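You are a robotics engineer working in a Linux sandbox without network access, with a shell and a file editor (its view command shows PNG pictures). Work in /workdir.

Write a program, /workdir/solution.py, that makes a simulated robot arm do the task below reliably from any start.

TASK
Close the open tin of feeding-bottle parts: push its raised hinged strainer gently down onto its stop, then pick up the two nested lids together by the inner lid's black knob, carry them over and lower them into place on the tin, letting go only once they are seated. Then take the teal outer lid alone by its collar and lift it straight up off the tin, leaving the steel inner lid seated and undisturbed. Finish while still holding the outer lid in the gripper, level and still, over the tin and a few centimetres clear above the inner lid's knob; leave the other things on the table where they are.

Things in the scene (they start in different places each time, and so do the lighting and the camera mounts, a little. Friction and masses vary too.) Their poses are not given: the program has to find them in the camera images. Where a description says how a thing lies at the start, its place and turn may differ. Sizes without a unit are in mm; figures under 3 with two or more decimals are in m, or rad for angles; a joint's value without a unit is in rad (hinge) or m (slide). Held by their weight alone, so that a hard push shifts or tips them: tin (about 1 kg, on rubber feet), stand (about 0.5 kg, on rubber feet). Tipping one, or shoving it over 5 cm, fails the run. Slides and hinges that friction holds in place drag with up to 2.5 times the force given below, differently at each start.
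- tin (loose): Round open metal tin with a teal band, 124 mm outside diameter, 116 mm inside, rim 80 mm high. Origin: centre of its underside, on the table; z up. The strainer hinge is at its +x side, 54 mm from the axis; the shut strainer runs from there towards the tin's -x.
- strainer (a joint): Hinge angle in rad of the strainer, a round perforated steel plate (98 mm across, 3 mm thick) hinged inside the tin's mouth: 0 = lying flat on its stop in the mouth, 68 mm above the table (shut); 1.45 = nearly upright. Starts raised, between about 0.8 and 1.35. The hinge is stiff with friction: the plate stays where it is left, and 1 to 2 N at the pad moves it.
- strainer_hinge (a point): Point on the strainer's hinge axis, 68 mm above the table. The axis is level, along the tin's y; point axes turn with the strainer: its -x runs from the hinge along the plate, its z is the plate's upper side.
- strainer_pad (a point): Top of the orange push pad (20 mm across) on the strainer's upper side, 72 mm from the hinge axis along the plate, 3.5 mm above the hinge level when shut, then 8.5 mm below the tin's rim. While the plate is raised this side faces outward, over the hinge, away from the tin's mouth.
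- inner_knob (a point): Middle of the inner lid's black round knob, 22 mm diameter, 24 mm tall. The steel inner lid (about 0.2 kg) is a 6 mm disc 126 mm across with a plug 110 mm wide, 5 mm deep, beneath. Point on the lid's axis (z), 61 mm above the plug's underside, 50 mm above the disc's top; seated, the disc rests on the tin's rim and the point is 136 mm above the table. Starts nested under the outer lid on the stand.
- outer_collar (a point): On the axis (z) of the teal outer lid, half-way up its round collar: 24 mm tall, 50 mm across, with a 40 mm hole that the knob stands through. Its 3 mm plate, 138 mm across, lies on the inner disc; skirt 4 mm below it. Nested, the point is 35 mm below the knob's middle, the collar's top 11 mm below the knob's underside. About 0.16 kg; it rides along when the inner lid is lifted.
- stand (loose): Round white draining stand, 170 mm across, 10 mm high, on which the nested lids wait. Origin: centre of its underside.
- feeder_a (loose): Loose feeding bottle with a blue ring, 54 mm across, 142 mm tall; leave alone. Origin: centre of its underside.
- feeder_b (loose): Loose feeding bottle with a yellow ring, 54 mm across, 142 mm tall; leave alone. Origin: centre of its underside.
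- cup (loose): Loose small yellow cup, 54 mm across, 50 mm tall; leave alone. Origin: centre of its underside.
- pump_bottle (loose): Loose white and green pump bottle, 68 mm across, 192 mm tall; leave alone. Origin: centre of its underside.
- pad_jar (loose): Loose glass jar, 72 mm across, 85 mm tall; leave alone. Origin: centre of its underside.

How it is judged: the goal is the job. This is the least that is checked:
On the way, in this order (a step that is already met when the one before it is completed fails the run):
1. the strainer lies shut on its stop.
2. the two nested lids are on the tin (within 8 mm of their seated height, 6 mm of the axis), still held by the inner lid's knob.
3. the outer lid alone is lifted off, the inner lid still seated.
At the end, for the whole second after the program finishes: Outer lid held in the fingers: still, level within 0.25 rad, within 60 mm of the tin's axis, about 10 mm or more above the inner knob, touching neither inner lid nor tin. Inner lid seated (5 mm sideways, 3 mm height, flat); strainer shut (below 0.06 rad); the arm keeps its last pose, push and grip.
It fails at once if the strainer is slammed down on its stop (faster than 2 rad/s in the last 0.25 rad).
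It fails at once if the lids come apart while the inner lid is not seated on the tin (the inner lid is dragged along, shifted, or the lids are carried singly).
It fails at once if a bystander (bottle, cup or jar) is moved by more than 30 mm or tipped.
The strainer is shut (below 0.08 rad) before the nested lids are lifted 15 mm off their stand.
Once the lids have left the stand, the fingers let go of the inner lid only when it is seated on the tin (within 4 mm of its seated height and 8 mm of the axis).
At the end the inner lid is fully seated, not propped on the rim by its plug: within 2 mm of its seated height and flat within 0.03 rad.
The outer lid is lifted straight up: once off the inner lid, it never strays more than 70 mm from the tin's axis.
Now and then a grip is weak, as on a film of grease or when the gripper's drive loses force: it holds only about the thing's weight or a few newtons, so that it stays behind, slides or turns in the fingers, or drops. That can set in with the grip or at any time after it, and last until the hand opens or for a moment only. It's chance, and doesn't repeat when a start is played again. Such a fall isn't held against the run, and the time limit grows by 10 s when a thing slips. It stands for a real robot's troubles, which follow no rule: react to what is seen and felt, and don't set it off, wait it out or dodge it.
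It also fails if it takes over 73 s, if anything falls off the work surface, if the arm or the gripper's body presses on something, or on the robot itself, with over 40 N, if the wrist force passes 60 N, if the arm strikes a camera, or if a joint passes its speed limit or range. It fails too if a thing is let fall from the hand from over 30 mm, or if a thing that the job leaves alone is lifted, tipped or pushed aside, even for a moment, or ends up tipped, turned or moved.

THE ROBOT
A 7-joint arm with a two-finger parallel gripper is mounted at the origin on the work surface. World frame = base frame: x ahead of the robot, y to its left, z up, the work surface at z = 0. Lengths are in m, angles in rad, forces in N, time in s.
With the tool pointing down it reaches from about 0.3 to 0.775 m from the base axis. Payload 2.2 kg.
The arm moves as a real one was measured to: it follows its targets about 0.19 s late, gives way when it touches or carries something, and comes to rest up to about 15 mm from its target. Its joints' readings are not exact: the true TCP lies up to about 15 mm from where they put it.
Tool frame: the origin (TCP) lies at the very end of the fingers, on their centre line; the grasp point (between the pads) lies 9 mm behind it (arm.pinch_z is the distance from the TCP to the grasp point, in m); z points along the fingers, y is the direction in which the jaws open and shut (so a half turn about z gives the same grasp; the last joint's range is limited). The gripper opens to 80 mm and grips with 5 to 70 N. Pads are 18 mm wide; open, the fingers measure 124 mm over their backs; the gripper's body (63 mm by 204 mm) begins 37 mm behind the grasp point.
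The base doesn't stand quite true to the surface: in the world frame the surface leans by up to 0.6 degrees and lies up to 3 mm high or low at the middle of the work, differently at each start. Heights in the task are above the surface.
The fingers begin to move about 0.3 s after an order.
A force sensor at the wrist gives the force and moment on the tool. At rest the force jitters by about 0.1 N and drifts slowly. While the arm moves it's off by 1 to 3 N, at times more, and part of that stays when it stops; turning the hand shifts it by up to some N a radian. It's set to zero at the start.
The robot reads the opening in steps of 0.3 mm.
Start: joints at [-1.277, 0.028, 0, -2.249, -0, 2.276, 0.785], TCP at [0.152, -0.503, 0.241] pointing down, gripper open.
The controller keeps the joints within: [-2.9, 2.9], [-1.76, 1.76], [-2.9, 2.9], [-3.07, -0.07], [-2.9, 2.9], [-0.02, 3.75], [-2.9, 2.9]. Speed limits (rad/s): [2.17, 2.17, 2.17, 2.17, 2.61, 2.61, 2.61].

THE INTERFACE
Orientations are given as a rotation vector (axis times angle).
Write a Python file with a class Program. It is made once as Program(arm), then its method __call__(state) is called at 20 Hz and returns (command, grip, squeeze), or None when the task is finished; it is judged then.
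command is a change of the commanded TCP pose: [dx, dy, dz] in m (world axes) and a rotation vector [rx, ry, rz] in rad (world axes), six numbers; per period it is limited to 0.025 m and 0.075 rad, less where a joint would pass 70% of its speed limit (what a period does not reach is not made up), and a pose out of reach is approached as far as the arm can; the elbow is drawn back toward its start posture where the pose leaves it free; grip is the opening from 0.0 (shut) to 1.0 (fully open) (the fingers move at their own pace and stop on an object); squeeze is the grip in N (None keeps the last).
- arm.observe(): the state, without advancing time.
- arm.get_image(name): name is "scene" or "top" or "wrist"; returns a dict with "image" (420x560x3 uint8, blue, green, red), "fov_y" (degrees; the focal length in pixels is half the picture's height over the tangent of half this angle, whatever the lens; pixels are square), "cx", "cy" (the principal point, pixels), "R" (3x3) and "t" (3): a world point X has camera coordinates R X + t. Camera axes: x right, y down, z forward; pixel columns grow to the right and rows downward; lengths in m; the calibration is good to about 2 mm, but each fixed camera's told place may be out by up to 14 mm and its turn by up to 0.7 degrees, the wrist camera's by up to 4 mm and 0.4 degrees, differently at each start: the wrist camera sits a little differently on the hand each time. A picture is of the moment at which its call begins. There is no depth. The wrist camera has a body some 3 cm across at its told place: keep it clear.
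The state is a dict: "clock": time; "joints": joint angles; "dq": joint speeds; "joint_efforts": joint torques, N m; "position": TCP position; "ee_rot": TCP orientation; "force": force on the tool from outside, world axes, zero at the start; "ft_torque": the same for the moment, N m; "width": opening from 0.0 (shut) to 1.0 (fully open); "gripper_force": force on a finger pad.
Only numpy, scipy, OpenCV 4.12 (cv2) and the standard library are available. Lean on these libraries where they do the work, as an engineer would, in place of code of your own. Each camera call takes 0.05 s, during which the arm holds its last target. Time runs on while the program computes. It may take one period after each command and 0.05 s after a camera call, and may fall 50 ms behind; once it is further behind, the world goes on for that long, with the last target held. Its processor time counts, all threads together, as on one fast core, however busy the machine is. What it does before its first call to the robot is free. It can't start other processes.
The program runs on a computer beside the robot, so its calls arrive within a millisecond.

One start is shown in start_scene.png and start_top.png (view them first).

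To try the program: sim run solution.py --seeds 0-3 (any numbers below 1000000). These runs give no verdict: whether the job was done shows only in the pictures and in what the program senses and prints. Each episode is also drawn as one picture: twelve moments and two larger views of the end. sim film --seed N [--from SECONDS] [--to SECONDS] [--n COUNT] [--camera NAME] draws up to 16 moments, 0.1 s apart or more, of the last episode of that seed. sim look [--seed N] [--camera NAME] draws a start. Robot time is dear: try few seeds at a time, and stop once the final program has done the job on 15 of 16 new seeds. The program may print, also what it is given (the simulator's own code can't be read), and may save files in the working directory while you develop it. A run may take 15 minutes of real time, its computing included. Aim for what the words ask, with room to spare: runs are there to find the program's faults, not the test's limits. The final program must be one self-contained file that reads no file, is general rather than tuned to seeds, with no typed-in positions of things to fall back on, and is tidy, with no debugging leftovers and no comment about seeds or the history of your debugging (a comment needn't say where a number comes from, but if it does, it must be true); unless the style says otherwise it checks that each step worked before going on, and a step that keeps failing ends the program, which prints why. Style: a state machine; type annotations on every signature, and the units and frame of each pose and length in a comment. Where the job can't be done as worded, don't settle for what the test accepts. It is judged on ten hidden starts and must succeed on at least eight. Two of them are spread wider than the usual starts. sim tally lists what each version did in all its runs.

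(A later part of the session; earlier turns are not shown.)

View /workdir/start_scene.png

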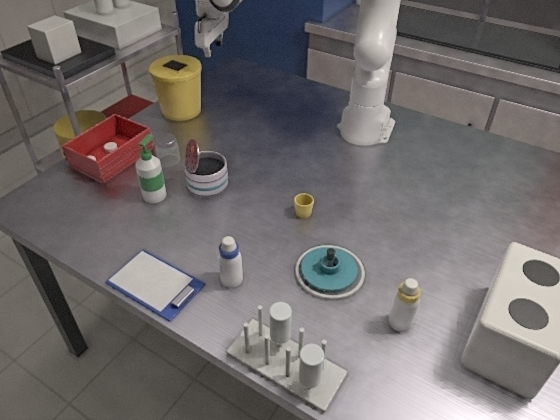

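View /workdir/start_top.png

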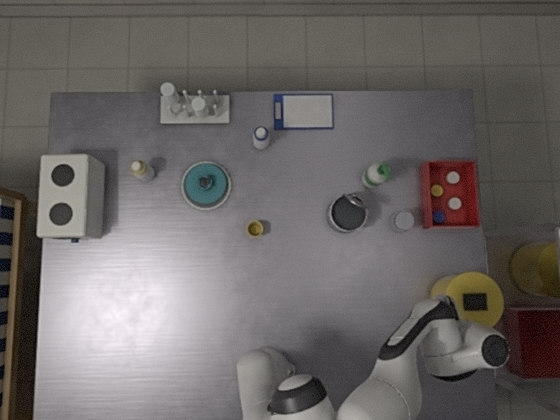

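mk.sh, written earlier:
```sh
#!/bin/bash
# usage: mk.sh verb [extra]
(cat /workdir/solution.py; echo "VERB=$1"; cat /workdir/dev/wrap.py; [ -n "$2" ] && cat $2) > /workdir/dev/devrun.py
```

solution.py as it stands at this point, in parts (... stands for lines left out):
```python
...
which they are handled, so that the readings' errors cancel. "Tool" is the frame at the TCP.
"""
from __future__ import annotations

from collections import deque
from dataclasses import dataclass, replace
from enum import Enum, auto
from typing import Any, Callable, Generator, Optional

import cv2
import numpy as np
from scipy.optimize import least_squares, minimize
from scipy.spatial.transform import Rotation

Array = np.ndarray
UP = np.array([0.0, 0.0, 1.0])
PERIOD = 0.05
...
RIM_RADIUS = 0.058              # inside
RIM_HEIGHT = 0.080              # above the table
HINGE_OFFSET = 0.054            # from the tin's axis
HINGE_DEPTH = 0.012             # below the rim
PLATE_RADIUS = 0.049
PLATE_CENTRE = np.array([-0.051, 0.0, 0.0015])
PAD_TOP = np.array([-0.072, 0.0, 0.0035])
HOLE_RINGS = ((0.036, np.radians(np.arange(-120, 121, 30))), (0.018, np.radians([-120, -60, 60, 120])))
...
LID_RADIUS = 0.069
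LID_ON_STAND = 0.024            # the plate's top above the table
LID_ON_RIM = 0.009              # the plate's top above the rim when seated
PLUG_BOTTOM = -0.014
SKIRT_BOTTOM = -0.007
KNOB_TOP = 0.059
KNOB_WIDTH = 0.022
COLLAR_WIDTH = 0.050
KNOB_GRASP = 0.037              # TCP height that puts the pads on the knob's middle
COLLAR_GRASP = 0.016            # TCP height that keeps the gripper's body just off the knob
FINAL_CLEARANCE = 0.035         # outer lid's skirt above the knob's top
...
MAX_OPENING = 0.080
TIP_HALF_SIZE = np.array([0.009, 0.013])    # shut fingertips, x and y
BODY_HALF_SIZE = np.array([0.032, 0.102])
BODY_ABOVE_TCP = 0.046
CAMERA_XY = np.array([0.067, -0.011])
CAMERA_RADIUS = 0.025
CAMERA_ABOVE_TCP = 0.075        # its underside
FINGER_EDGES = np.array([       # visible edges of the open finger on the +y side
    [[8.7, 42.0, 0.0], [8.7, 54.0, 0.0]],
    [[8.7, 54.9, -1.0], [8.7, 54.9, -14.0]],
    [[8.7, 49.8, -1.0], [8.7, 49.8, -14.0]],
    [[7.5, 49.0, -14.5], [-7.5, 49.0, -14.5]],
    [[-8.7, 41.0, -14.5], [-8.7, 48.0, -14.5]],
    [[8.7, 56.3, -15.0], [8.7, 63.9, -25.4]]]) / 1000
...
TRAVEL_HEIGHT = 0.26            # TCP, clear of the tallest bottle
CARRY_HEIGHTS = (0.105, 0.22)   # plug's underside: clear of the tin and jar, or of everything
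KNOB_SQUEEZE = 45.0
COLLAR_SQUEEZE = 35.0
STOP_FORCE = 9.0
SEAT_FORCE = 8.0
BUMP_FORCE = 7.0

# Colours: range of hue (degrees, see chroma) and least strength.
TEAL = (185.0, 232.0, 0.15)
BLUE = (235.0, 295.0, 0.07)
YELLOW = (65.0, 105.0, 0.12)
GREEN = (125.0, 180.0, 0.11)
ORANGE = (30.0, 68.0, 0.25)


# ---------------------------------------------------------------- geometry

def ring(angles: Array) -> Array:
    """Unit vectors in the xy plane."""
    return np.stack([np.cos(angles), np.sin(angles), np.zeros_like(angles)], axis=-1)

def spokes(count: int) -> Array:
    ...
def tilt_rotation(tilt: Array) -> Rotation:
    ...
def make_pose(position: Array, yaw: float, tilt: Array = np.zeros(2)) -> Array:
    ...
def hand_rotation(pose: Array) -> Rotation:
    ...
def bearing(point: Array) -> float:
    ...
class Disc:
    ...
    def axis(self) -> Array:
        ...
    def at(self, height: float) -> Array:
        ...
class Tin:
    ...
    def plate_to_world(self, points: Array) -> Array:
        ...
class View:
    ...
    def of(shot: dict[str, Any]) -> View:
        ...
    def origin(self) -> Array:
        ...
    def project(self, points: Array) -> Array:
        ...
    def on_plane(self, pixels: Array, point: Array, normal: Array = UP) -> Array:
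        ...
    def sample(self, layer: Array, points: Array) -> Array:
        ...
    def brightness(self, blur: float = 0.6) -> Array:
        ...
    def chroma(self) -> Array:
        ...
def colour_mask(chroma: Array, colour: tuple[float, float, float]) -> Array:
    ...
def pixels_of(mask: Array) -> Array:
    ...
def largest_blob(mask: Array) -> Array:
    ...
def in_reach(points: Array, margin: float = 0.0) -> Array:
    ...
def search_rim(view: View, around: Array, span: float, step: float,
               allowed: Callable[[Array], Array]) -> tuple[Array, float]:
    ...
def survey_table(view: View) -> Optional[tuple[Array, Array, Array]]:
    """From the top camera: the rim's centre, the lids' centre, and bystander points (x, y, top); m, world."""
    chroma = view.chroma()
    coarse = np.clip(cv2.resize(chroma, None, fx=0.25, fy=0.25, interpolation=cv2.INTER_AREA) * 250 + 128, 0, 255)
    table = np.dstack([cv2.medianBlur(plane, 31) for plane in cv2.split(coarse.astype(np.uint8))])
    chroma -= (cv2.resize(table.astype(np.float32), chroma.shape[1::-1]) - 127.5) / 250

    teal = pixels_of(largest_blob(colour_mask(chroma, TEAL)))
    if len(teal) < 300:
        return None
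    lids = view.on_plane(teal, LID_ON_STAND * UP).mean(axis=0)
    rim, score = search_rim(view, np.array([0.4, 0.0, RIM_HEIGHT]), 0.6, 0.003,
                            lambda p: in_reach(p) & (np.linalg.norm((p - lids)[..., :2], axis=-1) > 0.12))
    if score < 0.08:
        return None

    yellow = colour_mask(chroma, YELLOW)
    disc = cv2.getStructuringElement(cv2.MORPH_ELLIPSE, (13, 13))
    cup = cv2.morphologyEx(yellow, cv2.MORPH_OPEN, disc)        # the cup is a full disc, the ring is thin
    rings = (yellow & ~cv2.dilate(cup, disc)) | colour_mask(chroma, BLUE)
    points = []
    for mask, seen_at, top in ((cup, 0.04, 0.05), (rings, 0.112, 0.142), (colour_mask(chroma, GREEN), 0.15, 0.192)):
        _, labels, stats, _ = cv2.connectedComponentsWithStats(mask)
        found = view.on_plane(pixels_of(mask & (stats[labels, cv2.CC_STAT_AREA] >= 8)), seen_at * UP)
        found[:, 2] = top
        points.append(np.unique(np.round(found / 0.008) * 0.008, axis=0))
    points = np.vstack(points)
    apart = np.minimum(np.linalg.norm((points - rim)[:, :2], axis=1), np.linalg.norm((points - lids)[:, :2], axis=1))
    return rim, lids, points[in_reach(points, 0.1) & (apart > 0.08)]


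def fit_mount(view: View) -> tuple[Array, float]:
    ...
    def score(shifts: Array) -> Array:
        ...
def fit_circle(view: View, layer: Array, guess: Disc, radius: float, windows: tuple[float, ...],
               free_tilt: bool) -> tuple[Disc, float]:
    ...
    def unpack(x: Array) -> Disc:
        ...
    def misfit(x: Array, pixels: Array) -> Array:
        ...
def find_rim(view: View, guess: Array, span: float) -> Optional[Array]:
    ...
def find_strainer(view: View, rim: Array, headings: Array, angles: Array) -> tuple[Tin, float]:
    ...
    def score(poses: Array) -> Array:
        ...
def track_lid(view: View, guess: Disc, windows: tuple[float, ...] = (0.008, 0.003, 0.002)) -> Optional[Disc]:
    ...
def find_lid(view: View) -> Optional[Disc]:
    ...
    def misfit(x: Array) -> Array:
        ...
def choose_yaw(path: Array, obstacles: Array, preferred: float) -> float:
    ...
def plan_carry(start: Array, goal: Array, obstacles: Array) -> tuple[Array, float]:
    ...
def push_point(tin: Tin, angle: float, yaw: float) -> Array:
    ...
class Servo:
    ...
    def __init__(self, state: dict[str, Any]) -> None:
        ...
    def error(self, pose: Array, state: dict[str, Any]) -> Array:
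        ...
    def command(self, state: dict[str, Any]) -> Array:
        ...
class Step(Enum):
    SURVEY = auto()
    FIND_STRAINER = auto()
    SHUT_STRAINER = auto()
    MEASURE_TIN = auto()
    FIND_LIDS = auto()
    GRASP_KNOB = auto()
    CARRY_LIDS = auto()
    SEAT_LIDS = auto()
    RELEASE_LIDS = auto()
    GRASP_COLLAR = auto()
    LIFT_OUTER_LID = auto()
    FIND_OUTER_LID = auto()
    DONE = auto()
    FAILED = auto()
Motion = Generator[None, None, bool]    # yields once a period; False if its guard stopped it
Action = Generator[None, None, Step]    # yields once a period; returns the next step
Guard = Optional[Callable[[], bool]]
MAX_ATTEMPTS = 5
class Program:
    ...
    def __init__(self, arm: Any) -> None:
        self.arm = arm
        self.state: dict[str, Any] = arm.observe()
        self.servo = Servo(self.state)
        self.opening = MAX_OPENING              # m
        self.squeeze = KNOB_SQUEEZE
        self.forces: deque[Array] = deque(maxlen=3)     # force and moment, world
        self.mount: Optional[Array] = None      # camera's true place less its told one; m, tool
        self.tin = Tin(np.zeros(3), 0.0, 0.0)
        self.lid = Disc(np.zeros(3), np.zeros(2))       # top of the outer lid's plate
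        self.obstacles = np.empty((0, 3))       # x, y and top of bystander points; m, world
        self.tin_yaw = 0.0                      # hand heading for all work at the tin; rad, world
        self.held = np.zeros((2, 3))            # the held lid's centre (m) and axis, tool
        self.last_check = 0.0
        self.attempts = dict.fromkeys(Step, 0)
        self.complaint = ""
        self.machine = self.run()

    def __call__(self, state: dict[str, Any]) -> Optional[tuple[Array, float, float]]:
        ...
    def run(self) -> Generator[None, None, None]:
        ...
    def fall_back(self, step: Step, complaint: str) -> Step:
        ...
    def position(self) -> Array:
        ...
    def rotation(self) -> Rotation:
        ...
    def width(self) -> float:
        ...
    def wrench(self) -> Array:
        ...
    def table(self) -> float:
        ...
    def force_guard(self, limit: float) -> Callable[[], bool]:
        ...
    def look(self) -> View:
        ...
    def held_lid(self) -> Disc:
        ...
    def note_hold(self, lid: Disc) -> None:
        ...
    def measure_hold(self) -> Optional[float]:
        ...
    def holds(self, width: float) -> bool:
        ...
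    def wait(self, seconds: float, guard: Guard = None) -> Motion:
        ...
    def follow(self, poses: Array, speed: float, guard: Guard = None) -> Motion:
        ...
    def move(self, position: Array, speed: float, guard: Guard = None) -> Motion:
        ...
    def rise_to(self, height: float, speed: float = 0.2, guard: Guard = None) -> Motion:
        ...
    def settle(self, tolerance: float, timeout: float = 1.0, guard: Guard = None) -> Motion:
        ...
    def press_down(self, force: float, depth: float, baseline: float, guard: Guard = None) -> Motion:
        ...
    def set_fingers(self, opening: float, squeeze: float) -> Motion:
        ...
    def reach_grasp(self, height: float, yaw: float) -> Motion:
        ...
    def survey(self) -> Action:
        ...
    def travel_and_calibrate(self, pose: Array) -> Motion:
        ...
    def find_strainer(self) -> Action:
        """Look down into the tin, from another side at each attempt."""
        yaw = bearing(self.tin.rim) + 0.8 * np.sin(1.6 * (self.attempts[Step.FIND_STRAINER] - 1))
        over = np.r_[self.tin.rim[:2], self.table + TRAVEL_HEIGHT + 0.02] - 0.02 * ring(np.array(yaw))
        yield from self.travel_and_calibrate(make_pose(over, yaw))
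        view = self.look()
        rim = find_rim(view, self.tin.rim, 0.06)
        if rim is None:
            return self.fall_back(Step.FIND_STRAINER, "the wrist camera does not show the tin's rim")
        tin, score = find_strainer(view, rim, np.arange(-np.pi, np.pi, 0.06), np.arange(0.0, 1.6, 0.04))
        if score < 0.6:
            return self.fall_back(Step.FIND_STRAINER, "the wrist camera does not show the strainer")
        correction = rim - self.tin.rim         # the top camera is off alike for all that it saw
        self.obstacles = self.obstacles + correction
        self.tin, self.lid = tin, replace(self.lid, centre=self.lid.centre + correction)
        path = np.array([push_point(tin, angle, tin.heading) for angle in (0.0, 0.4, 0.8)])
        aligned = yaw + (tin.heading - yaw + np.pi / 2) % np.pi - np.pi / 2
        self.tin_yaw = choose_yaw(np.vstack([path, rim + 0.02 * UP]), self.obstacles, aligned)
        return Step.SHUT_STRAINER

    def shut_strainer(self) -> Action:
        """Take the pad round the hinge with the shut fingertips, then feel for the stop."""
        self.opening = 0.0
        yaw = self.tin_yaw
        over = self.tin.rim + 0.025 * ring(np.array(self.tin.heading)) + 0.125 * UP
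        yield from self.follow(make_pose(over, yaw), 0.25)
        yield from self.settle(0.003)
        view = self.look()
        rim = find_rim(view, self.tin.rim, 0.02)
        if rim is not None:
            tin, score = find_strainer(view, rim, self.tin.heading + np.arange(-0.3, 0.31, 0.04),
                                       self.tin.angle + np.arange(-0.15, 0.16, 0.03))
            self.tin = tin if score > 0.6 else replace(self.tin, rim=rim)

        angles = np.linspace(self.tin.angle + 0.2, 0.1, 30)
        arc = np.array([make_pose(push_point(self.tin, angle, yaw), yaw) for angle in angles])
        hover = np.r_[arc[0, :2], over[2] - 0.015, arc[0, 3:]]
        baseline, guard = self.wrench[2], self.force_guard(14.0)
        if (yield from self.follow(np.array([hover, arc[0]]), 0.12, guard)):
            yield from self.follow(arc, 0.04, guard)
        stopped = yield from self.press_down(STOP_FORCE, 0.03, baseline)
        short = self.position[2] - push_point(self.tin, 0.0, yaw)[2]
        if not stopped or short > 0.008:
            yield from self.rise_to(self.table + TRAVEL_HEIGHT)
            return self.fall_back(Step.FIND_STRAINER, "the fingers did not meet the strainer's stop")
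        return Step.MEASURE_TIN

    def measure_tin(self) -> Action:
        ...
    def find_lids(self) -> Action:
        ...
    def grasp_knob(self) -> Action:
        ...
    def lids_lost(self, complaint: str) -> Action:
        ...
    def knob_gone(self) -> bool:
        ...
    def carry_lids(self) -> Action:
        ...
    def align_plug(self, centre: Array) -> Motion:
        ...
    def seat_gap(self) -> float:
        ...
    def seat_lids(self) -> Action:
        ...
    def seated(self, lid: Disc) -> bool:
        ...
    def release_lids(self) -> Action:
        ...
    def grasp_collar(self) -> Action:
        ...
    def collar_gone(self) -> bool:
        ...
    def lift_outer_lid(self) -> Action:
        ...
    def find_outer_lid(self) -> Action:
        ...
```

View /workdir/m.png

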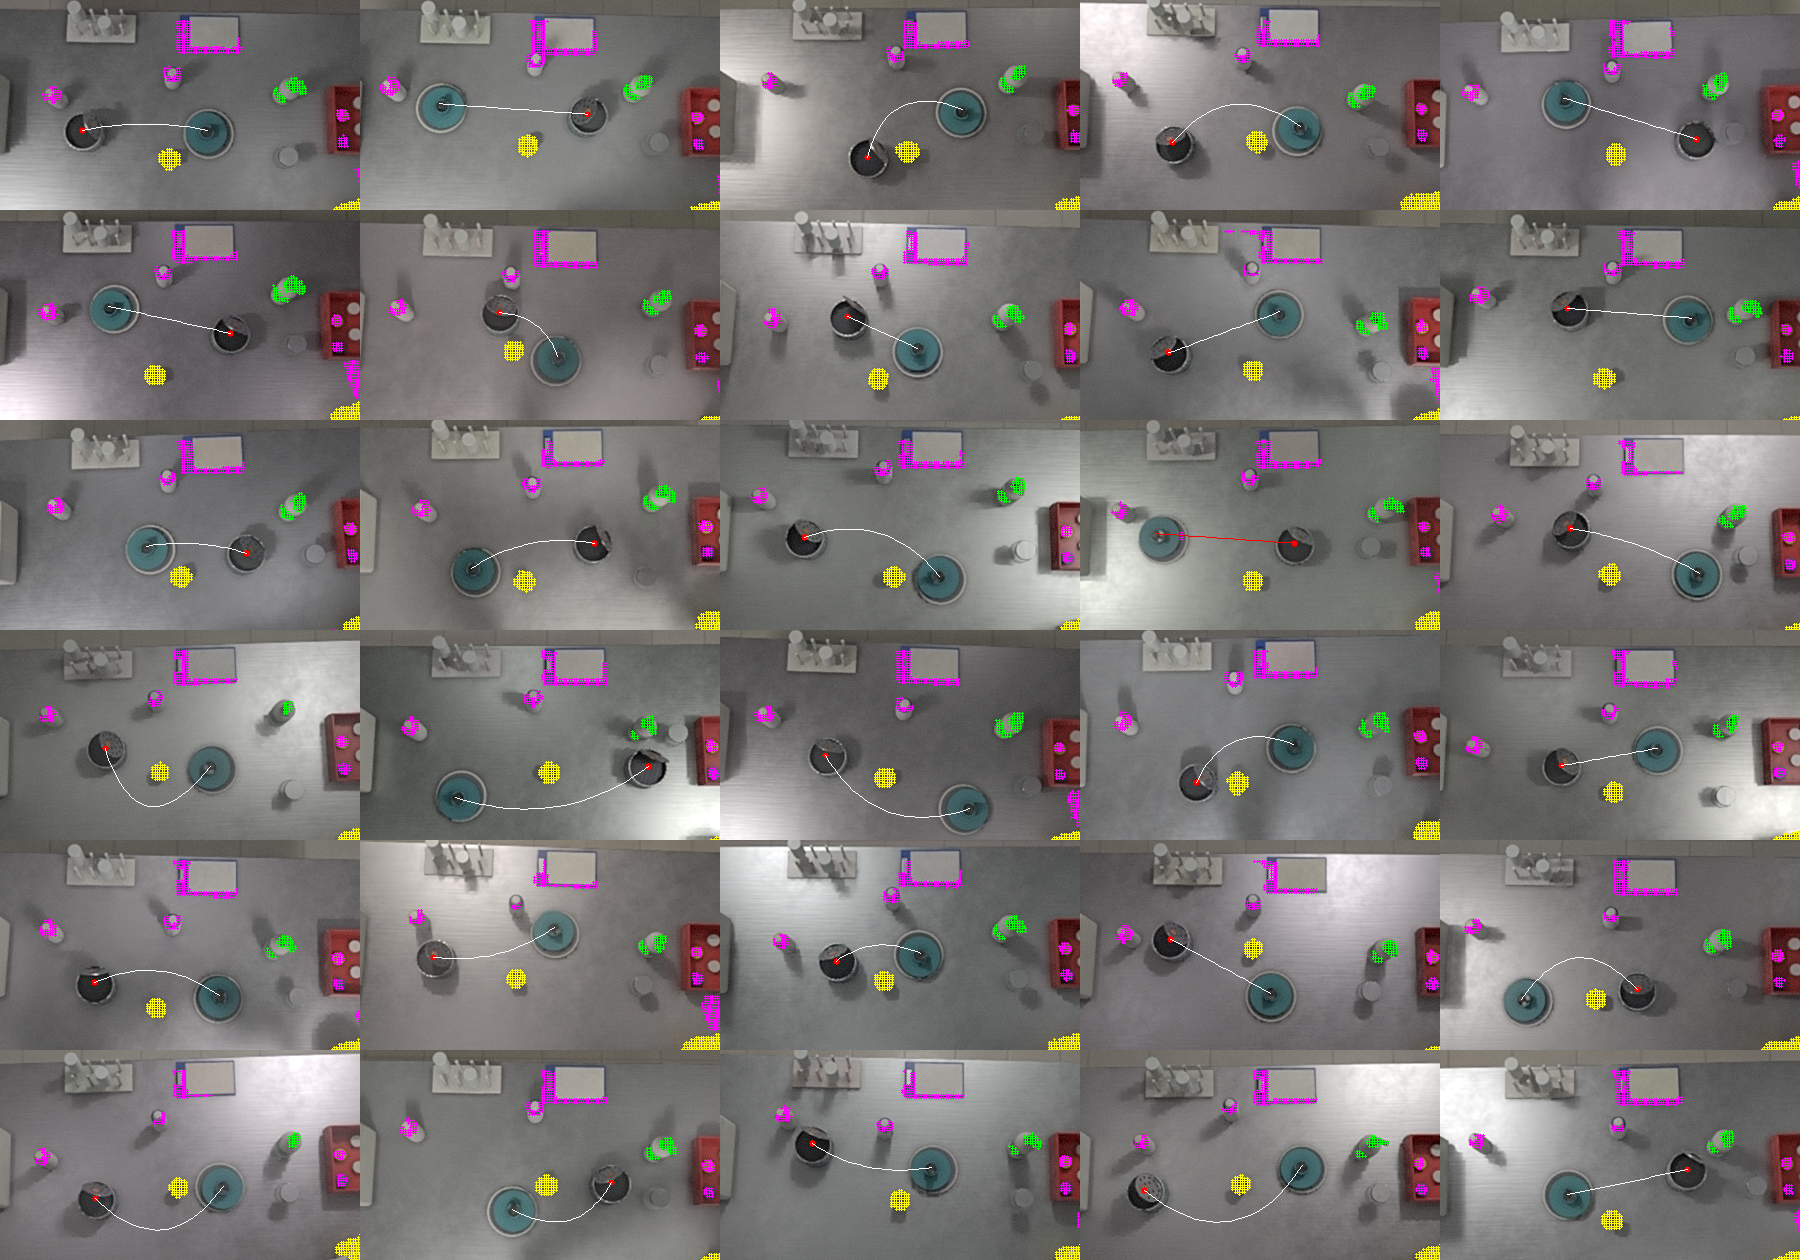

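```bash
cd /workdir; python3 - <<'E'
s=open('solution.py').read()
s=s.replace("""    apart = np.minimum(np.linalg.norm((points - rim)[:, :2], axis=1), np.linalg.norm((points - lids)[:, :2], axis=1))
    return rim, lids, points[in_reach(points, 0.1) & (apart > 0.08)]""","""    apart = [np.linalg.norm((points - centre)[:, :2], axis=1) > gap for centre, gap in ((rim, 0.072), (lids, 0.092))]
    return rim, lids, points[in_reach(points, 0.1) & apart[0] & apart[1]]""")
s=s.replace("""        yaw = bearing(self.tin.rim) + 0.8 * np.sin(1.6 * (self.attempts[Step.FIND_STRAINER] - 1))
        over = np.r_[self.tin.rim[:2], self.table + TRAVEL_HEIGHT + 0.02] - 0.02 * ring(np.array(yaw))
""","""        yaw = bearing(self.tin.rim) + next(self.view_turns)
        over = np.r_[self.tin.rim[:2], self.table + TRAVEL_HEIGHT] + 0.02 * ring(np.array(yaw))
""")
s=s.replace("score < 0.6","score < STRAINER_SCORE").replace("score > 0.6","score > STRAINER_SCORE")
s=s.replace("does not show the strainer\"","does not show the strainer's upper side\"")
s=s.replace("ORANGE = (30.0, 68.0, 0.25)\n","ORANGE = (30.0, 68.0, 0.25)\nSTRAINER_SCORE = 1.4            # of 3: reached only when the holes and the pad match\n")
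s=s.replace("        self.last_check = 0.0\n","        self.view_turns = cycle((0.0, -1.4, 1.4, 2.9))  # hand headings for looks into the tin; rad, from radial\n")
s=s.replace("from typing","from itertools import cycle\nfrom typing")
open('solution.py','w').write(s)
E
dev/mk.sh 1; sim run dev/devrun.py --seeds 0-1
```

```text
seed 0: ran (43.09 s, 0.19 s of it while the program computed)
  peaks (forces smoothed over 0.04 s; joint_speed as a share of its limit): {'wrist_N': 12.2, 'joint_speed': 0.5}
  printed:
    0.00 survey p [ 152.2 -502.9  242. ] F [0. 0. 0.] w 80.0 gf 0 gap -9.0 off [0. 0.] held [0. 0. 0.]
    0.27 find_strainer p [ 152.2 -502.9  242. ] F [-0. -0.  0.] w 80.0 gf 0 gap -65.0 off [   0.7 -405.9] held [0. 0. 0.]
         fit_mount [76ms] (array([ 2.2, -2.8,  4.6]), 0.359)
         find_rim [24ms] [518.5 264.   85.1]
         find_strainer [56ms] h -1.19 a 1.255 s 0.95
    4.0 s: the wrist camera does not show the strainer's upper side
    4.02 find_strainer p [533.9 285.6 257.9] F [-1.6 -1.1 -0.4] w 80.0 gf 0 gap -65.0 off [   0.7 -405.9] held [0. 0. 0.]
         find_rim [28ms] [518.8 263.3  84.4]
         find_strainer [100ms] h -1.17 a 1.251 s 2.16
         choose_yaw [48ms] 1.24
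    5.97 shut_strainer p [529.5 257.  260.5] F [-0.4 -0.2  0.2] w 80.0 gf 0 gap -65.0 off [   0.7 -405.9] held [0. 0. 0.]
         find_rim [28ms] [515.6 265.7  85.9]
         find_strainer [24ms] h -1.11 a 1.249 s 0.63
    13.69 measure_tin p [510.8 273.5  79.8] F [-6.5 -5.1  9.2] w 0.5 gf 5 gap -66.6 off [   3.9 -408.3] held [0. 0. 0.]
         find_rim [24ms] [514.9 268.9  86.7]
         find_strainer [24ms] h -1.18 a -0.021 s 2.84
    17.04 find_lids p [515.7 265.3 132. ] F [-1.4 -2.3  0. ] w 80.0 gf 0 gap -67.4 off [   4.7 -411.5] held [0. 0. 0.]
         choose_yaw [4ms] -0.27
         track_lid [8ms] [ 517.6 -141.2   26.2] tilt [-18.9   5.6]
         find_lid [40ms] [ 517.6 -141.2   26.2] tilt [-18.9   5.6]
    20.29 grasp_knob p [ 517.5 -140.   236.3] F [-1.3 -0.2  0.1] w 80.0 gf 0 gap -69.6 off [   2.7 -410.1] held [0. 0. 0.]
         choose_yaw [8ms] -0.26
         track_lid [16ms] [ 518.5 -136.6   26.7] tilt [-12.8  -1.9]
         track_lid [8ms] [ 518.6 -136.6   26.9] tilt [-8.1 -0.9]
    25.49 carry_lids p [ 521. -137.   63.] F [-1.4  0.   0.9] w 20.6 gf 45 gap -68.9 off [   3.7 -405.5] held [-2.6  0.3 36.1]
         plan_carry [32ms] (array([536.7,  66.4]), 0.105)
    28.89 seat_lids p [508.  263.2 166.1] F [-1.7 -1.6 -3.7] w 20.6 gf 45 gap -68.9 off [   3.7 -405.5] held [-2.6  0.3 36.1]
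         track_lid [20ms] [513.  264.  126.2] tilt [-3.4 -3.1]
         track_lid [12ms] [517.5 270.4 103.4] tilt [-2.4 -4.6]
         track_lid [16ms] [516.2 268.9  94.5] tilt [-12.1 -13. ]
    34.64 release_lids p [516.5 271.9 130.6] F [-3.1 -2.9  5.7] w 20.6 gf 45 gap -1.3 off [1.2 0. ] held [-3.1  0.5 36.1]
         track_lid [8ms] [516.4 268.7  94.6] tilt [-11.5 -13.8]
    35.89 grasp_collar p [523.9 275.8 137.7] F [-1.4 -2.1  0. ] w 80.0 gf 0 gap -1.2 off [ 1.5 -0.2] held [-3.1  0.5 36.1]
         track_lid [15ms] [517.  269.2  94.7] tilt [-10.  -12.2]
    38.29 lift_outer_lid p [516.6 268.9 110.6] F [-1.2 -2.5  0.8] w 49.5 gf 35 gap -1.1 off [2.  0.3] held [ 0.4  0.3 15.9]
         track_lid [12ms] [516.8 269.  199.2] tilt [-10.2 -11.9]
    Done.
    tag -0.0229_0.5600 held [ 0.4  0.3 15.9] tilt [-10.2 -11.9] F [-1.4 -1.7 -1.6]
seed 1: ran (50.63 s, 0.18 s of it while the program computed)
  peaks (forces smoothed over 0.04 s; joint_speed as a share of its limit): {'wrist_N': 10.77, 'joint_speed': 0.64}
  printed:
    0.00 survey p [ 152.1 -502.9  242. ] F [0. 0. 0.] w 80.0 gf 0 gap -9.0 off [0. 0.] held [0. 0. 0.]
    0.26 find_strainer p [ 152.1 -502.9  242. ] F [-0.1  0.1 -0. ] w 80.0 gf 0 gap -65.0 off [ 26.6 476. ] held [0. 0. 0.]
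         fit_mount [96ms] (array([1.4, 1.2, 4. ]), 0.328)
         find_rim [34ms] [ 574.  -226.1   84.2]
         find_strainer [72ms] h 1.07 a 0.885 s 2.70
         choose_yaw [44ms] 1.6
    3.21 shut_strainer p [ 581.8 -199.1  259.9] F [ 0.5  0.7 -0. ] w 80.0 gf 0 gap -65.0 off [ 26.6 476. ] held [0. 0. 0.]
         find_rim [20ms] [ 573.6 -223.8   84.8]
         find_strainer [16ms] h 1.11 a 0.893 s 2.67
    10.18 measure_tin p [ 568.4 -233.7   75.7] F [-3.7  3.6  8.9] w 0.5 gf 5 gap -65.5 off [ 27.  473.7] held [0. 0. 0.]
         find_rim [28ms] [ 573.3 -220.1   83.3]
         find_strainer [28ms] h 1.09 a 0.015 s 2.76
    13.03 find_lids p [ 572.6 -223.5  131. ] F [-0.8  1.8  0.1] w 80.0 gf 0 gap -64.0 off [ 27.3 470. ] held [0. 0. 0.]
         choose_yaw [10ms] 1.79
         track_lid [8ms] [611.1 255.5  23.8] tilt [-30.3 -19.1]
         find_lid [40ms] [611.1 255.5  23.8] tilt [-30.3 -19.1]
    16.28 grasp_knob p [602.1 249.7 232.7] F [-1.   1.6  0.1] w 80.0 gf 0 gap -68.5 off [ 37.9 475.6] held [0. 0. 0.]
         choose_yaw [8ms] 1.95
         track_lid [8ms] [608.6 260.2  24.7] tilt [-22.3 -12.2]
         track_lid [16ms] [608.8 262.3  25.1] tilt [-22.3 -10.8]
    21.48 carry_lids p [609.6 260.7  60.7] F [-1.7  1.   0.9] w 20.6 gf 45 gap -67.2 off [ 35.6 482.4] held [ 1.8 -0.3 35.6]
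         plan_carry [20ms] (array([590.9,  20.1]), 0.105)
    23.6 s: the lids slipped out of the fingers
    23.63 find_lids p [609.2 260.5 106.7] F [-1.1  1.6  0.1] w 80.0 gf 0 gap -65.0 off [ 40.8 482.4] held [ 1.8 -0.3 35.6]
         choose_yaw [8ms] -1.2
         track_lid [12ms] [615.5 256.8  24.6] tilt [-6.1 -8.9]
         find_lid [64ms] [615.5 256.8  24.6] tilt [-6.1 -8.9]
    27.48 grasp_knob p [612.3 261.8 232.7] F [0.1 0.3 0. ] w 80.0 gf 0 gap -67.7 off [ 42.2 476.9] held [ 1.8 -0.3 35.6]
         choose_yaw [8ms] -1.2
         track_lid [8ms] [613.  261.3  25.4] tilt [-18.  -11.5]
         track_lid [24ms] [614.7 263.5  25.5] tilt [-18.  -10.3]
    32.63 carry_lids p [614.8 262.2  61.6] F [0.4 0.4 0.6] w 20.6 gf 45 gap -66.8 off [ 41.4 483.6] held [-1.2 -0.1 36.1]
         plan_carry [31ms] (array([593.1,  20.6]), 0.105)
    36.28 seat_lids p [ 561.9 -213.6  165. ] F [-1.1  0.8 -3.7] w 20.6 gf 45 gap -66.8 off [ 41.4 483.6] held [-1.2 -0.1 36.1]
         track_lid [12ms] [ 567.7 -219.5  123.5] tilt [ 20.  -10.7]
         track_lid [8ms] [ 575.1 -221.9  101.1] tilt [14.3  8.7]
         track_lid [12ms] [ 573.4 -221.9   90.4] tilt [-33.1   5.4]
    41.88 release_lids p [ 574.1 -218.6  126.7] F [-2.5  3.2  5.1] w 20.6 gf 45 gap -1.9 off [ 0.1 -1.8] held [-3.2 -1.  36.3]
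         track_lid [16ms] [ 575.1 -221.7   90.3] tilt [-32.5   6.8]
    43.13 grasp_collar p [ 581.  -222.1  133.5] F [-1.   1.7 -0. ] w 80.0 gf 0 gap -1.9 off [ 1.9 -1.6] held [-3.2 -1.  36.3]
         track_lid [12ms] [ 575.6 -220.8   90.4] tilt [-27.9   6.9]
    45.83 lift_outer_lid p [ 576.  -222.1  106.1] F [-0.7  1.5  0.8] w 49.3 gf 35 gap -1.9 off [ 2.4 -0.6] held [ 1.4 -0.4 15.7]
         track_lid [8ms] [ 574.8 -220.3  195.7] tilt [-25.8   7.7]
    Done.
    tag -0.0250_0.5533 held [ 1.4 -0.4 15.7] tilt [-25.8   7.7] F [-0.6  1.7 -0.9]
seed 0 drawn, picture: /workdir/pics/film_6_0.png
seed 1 drawn, picture: /workdir/pics/film_6_1.png
2 run
```

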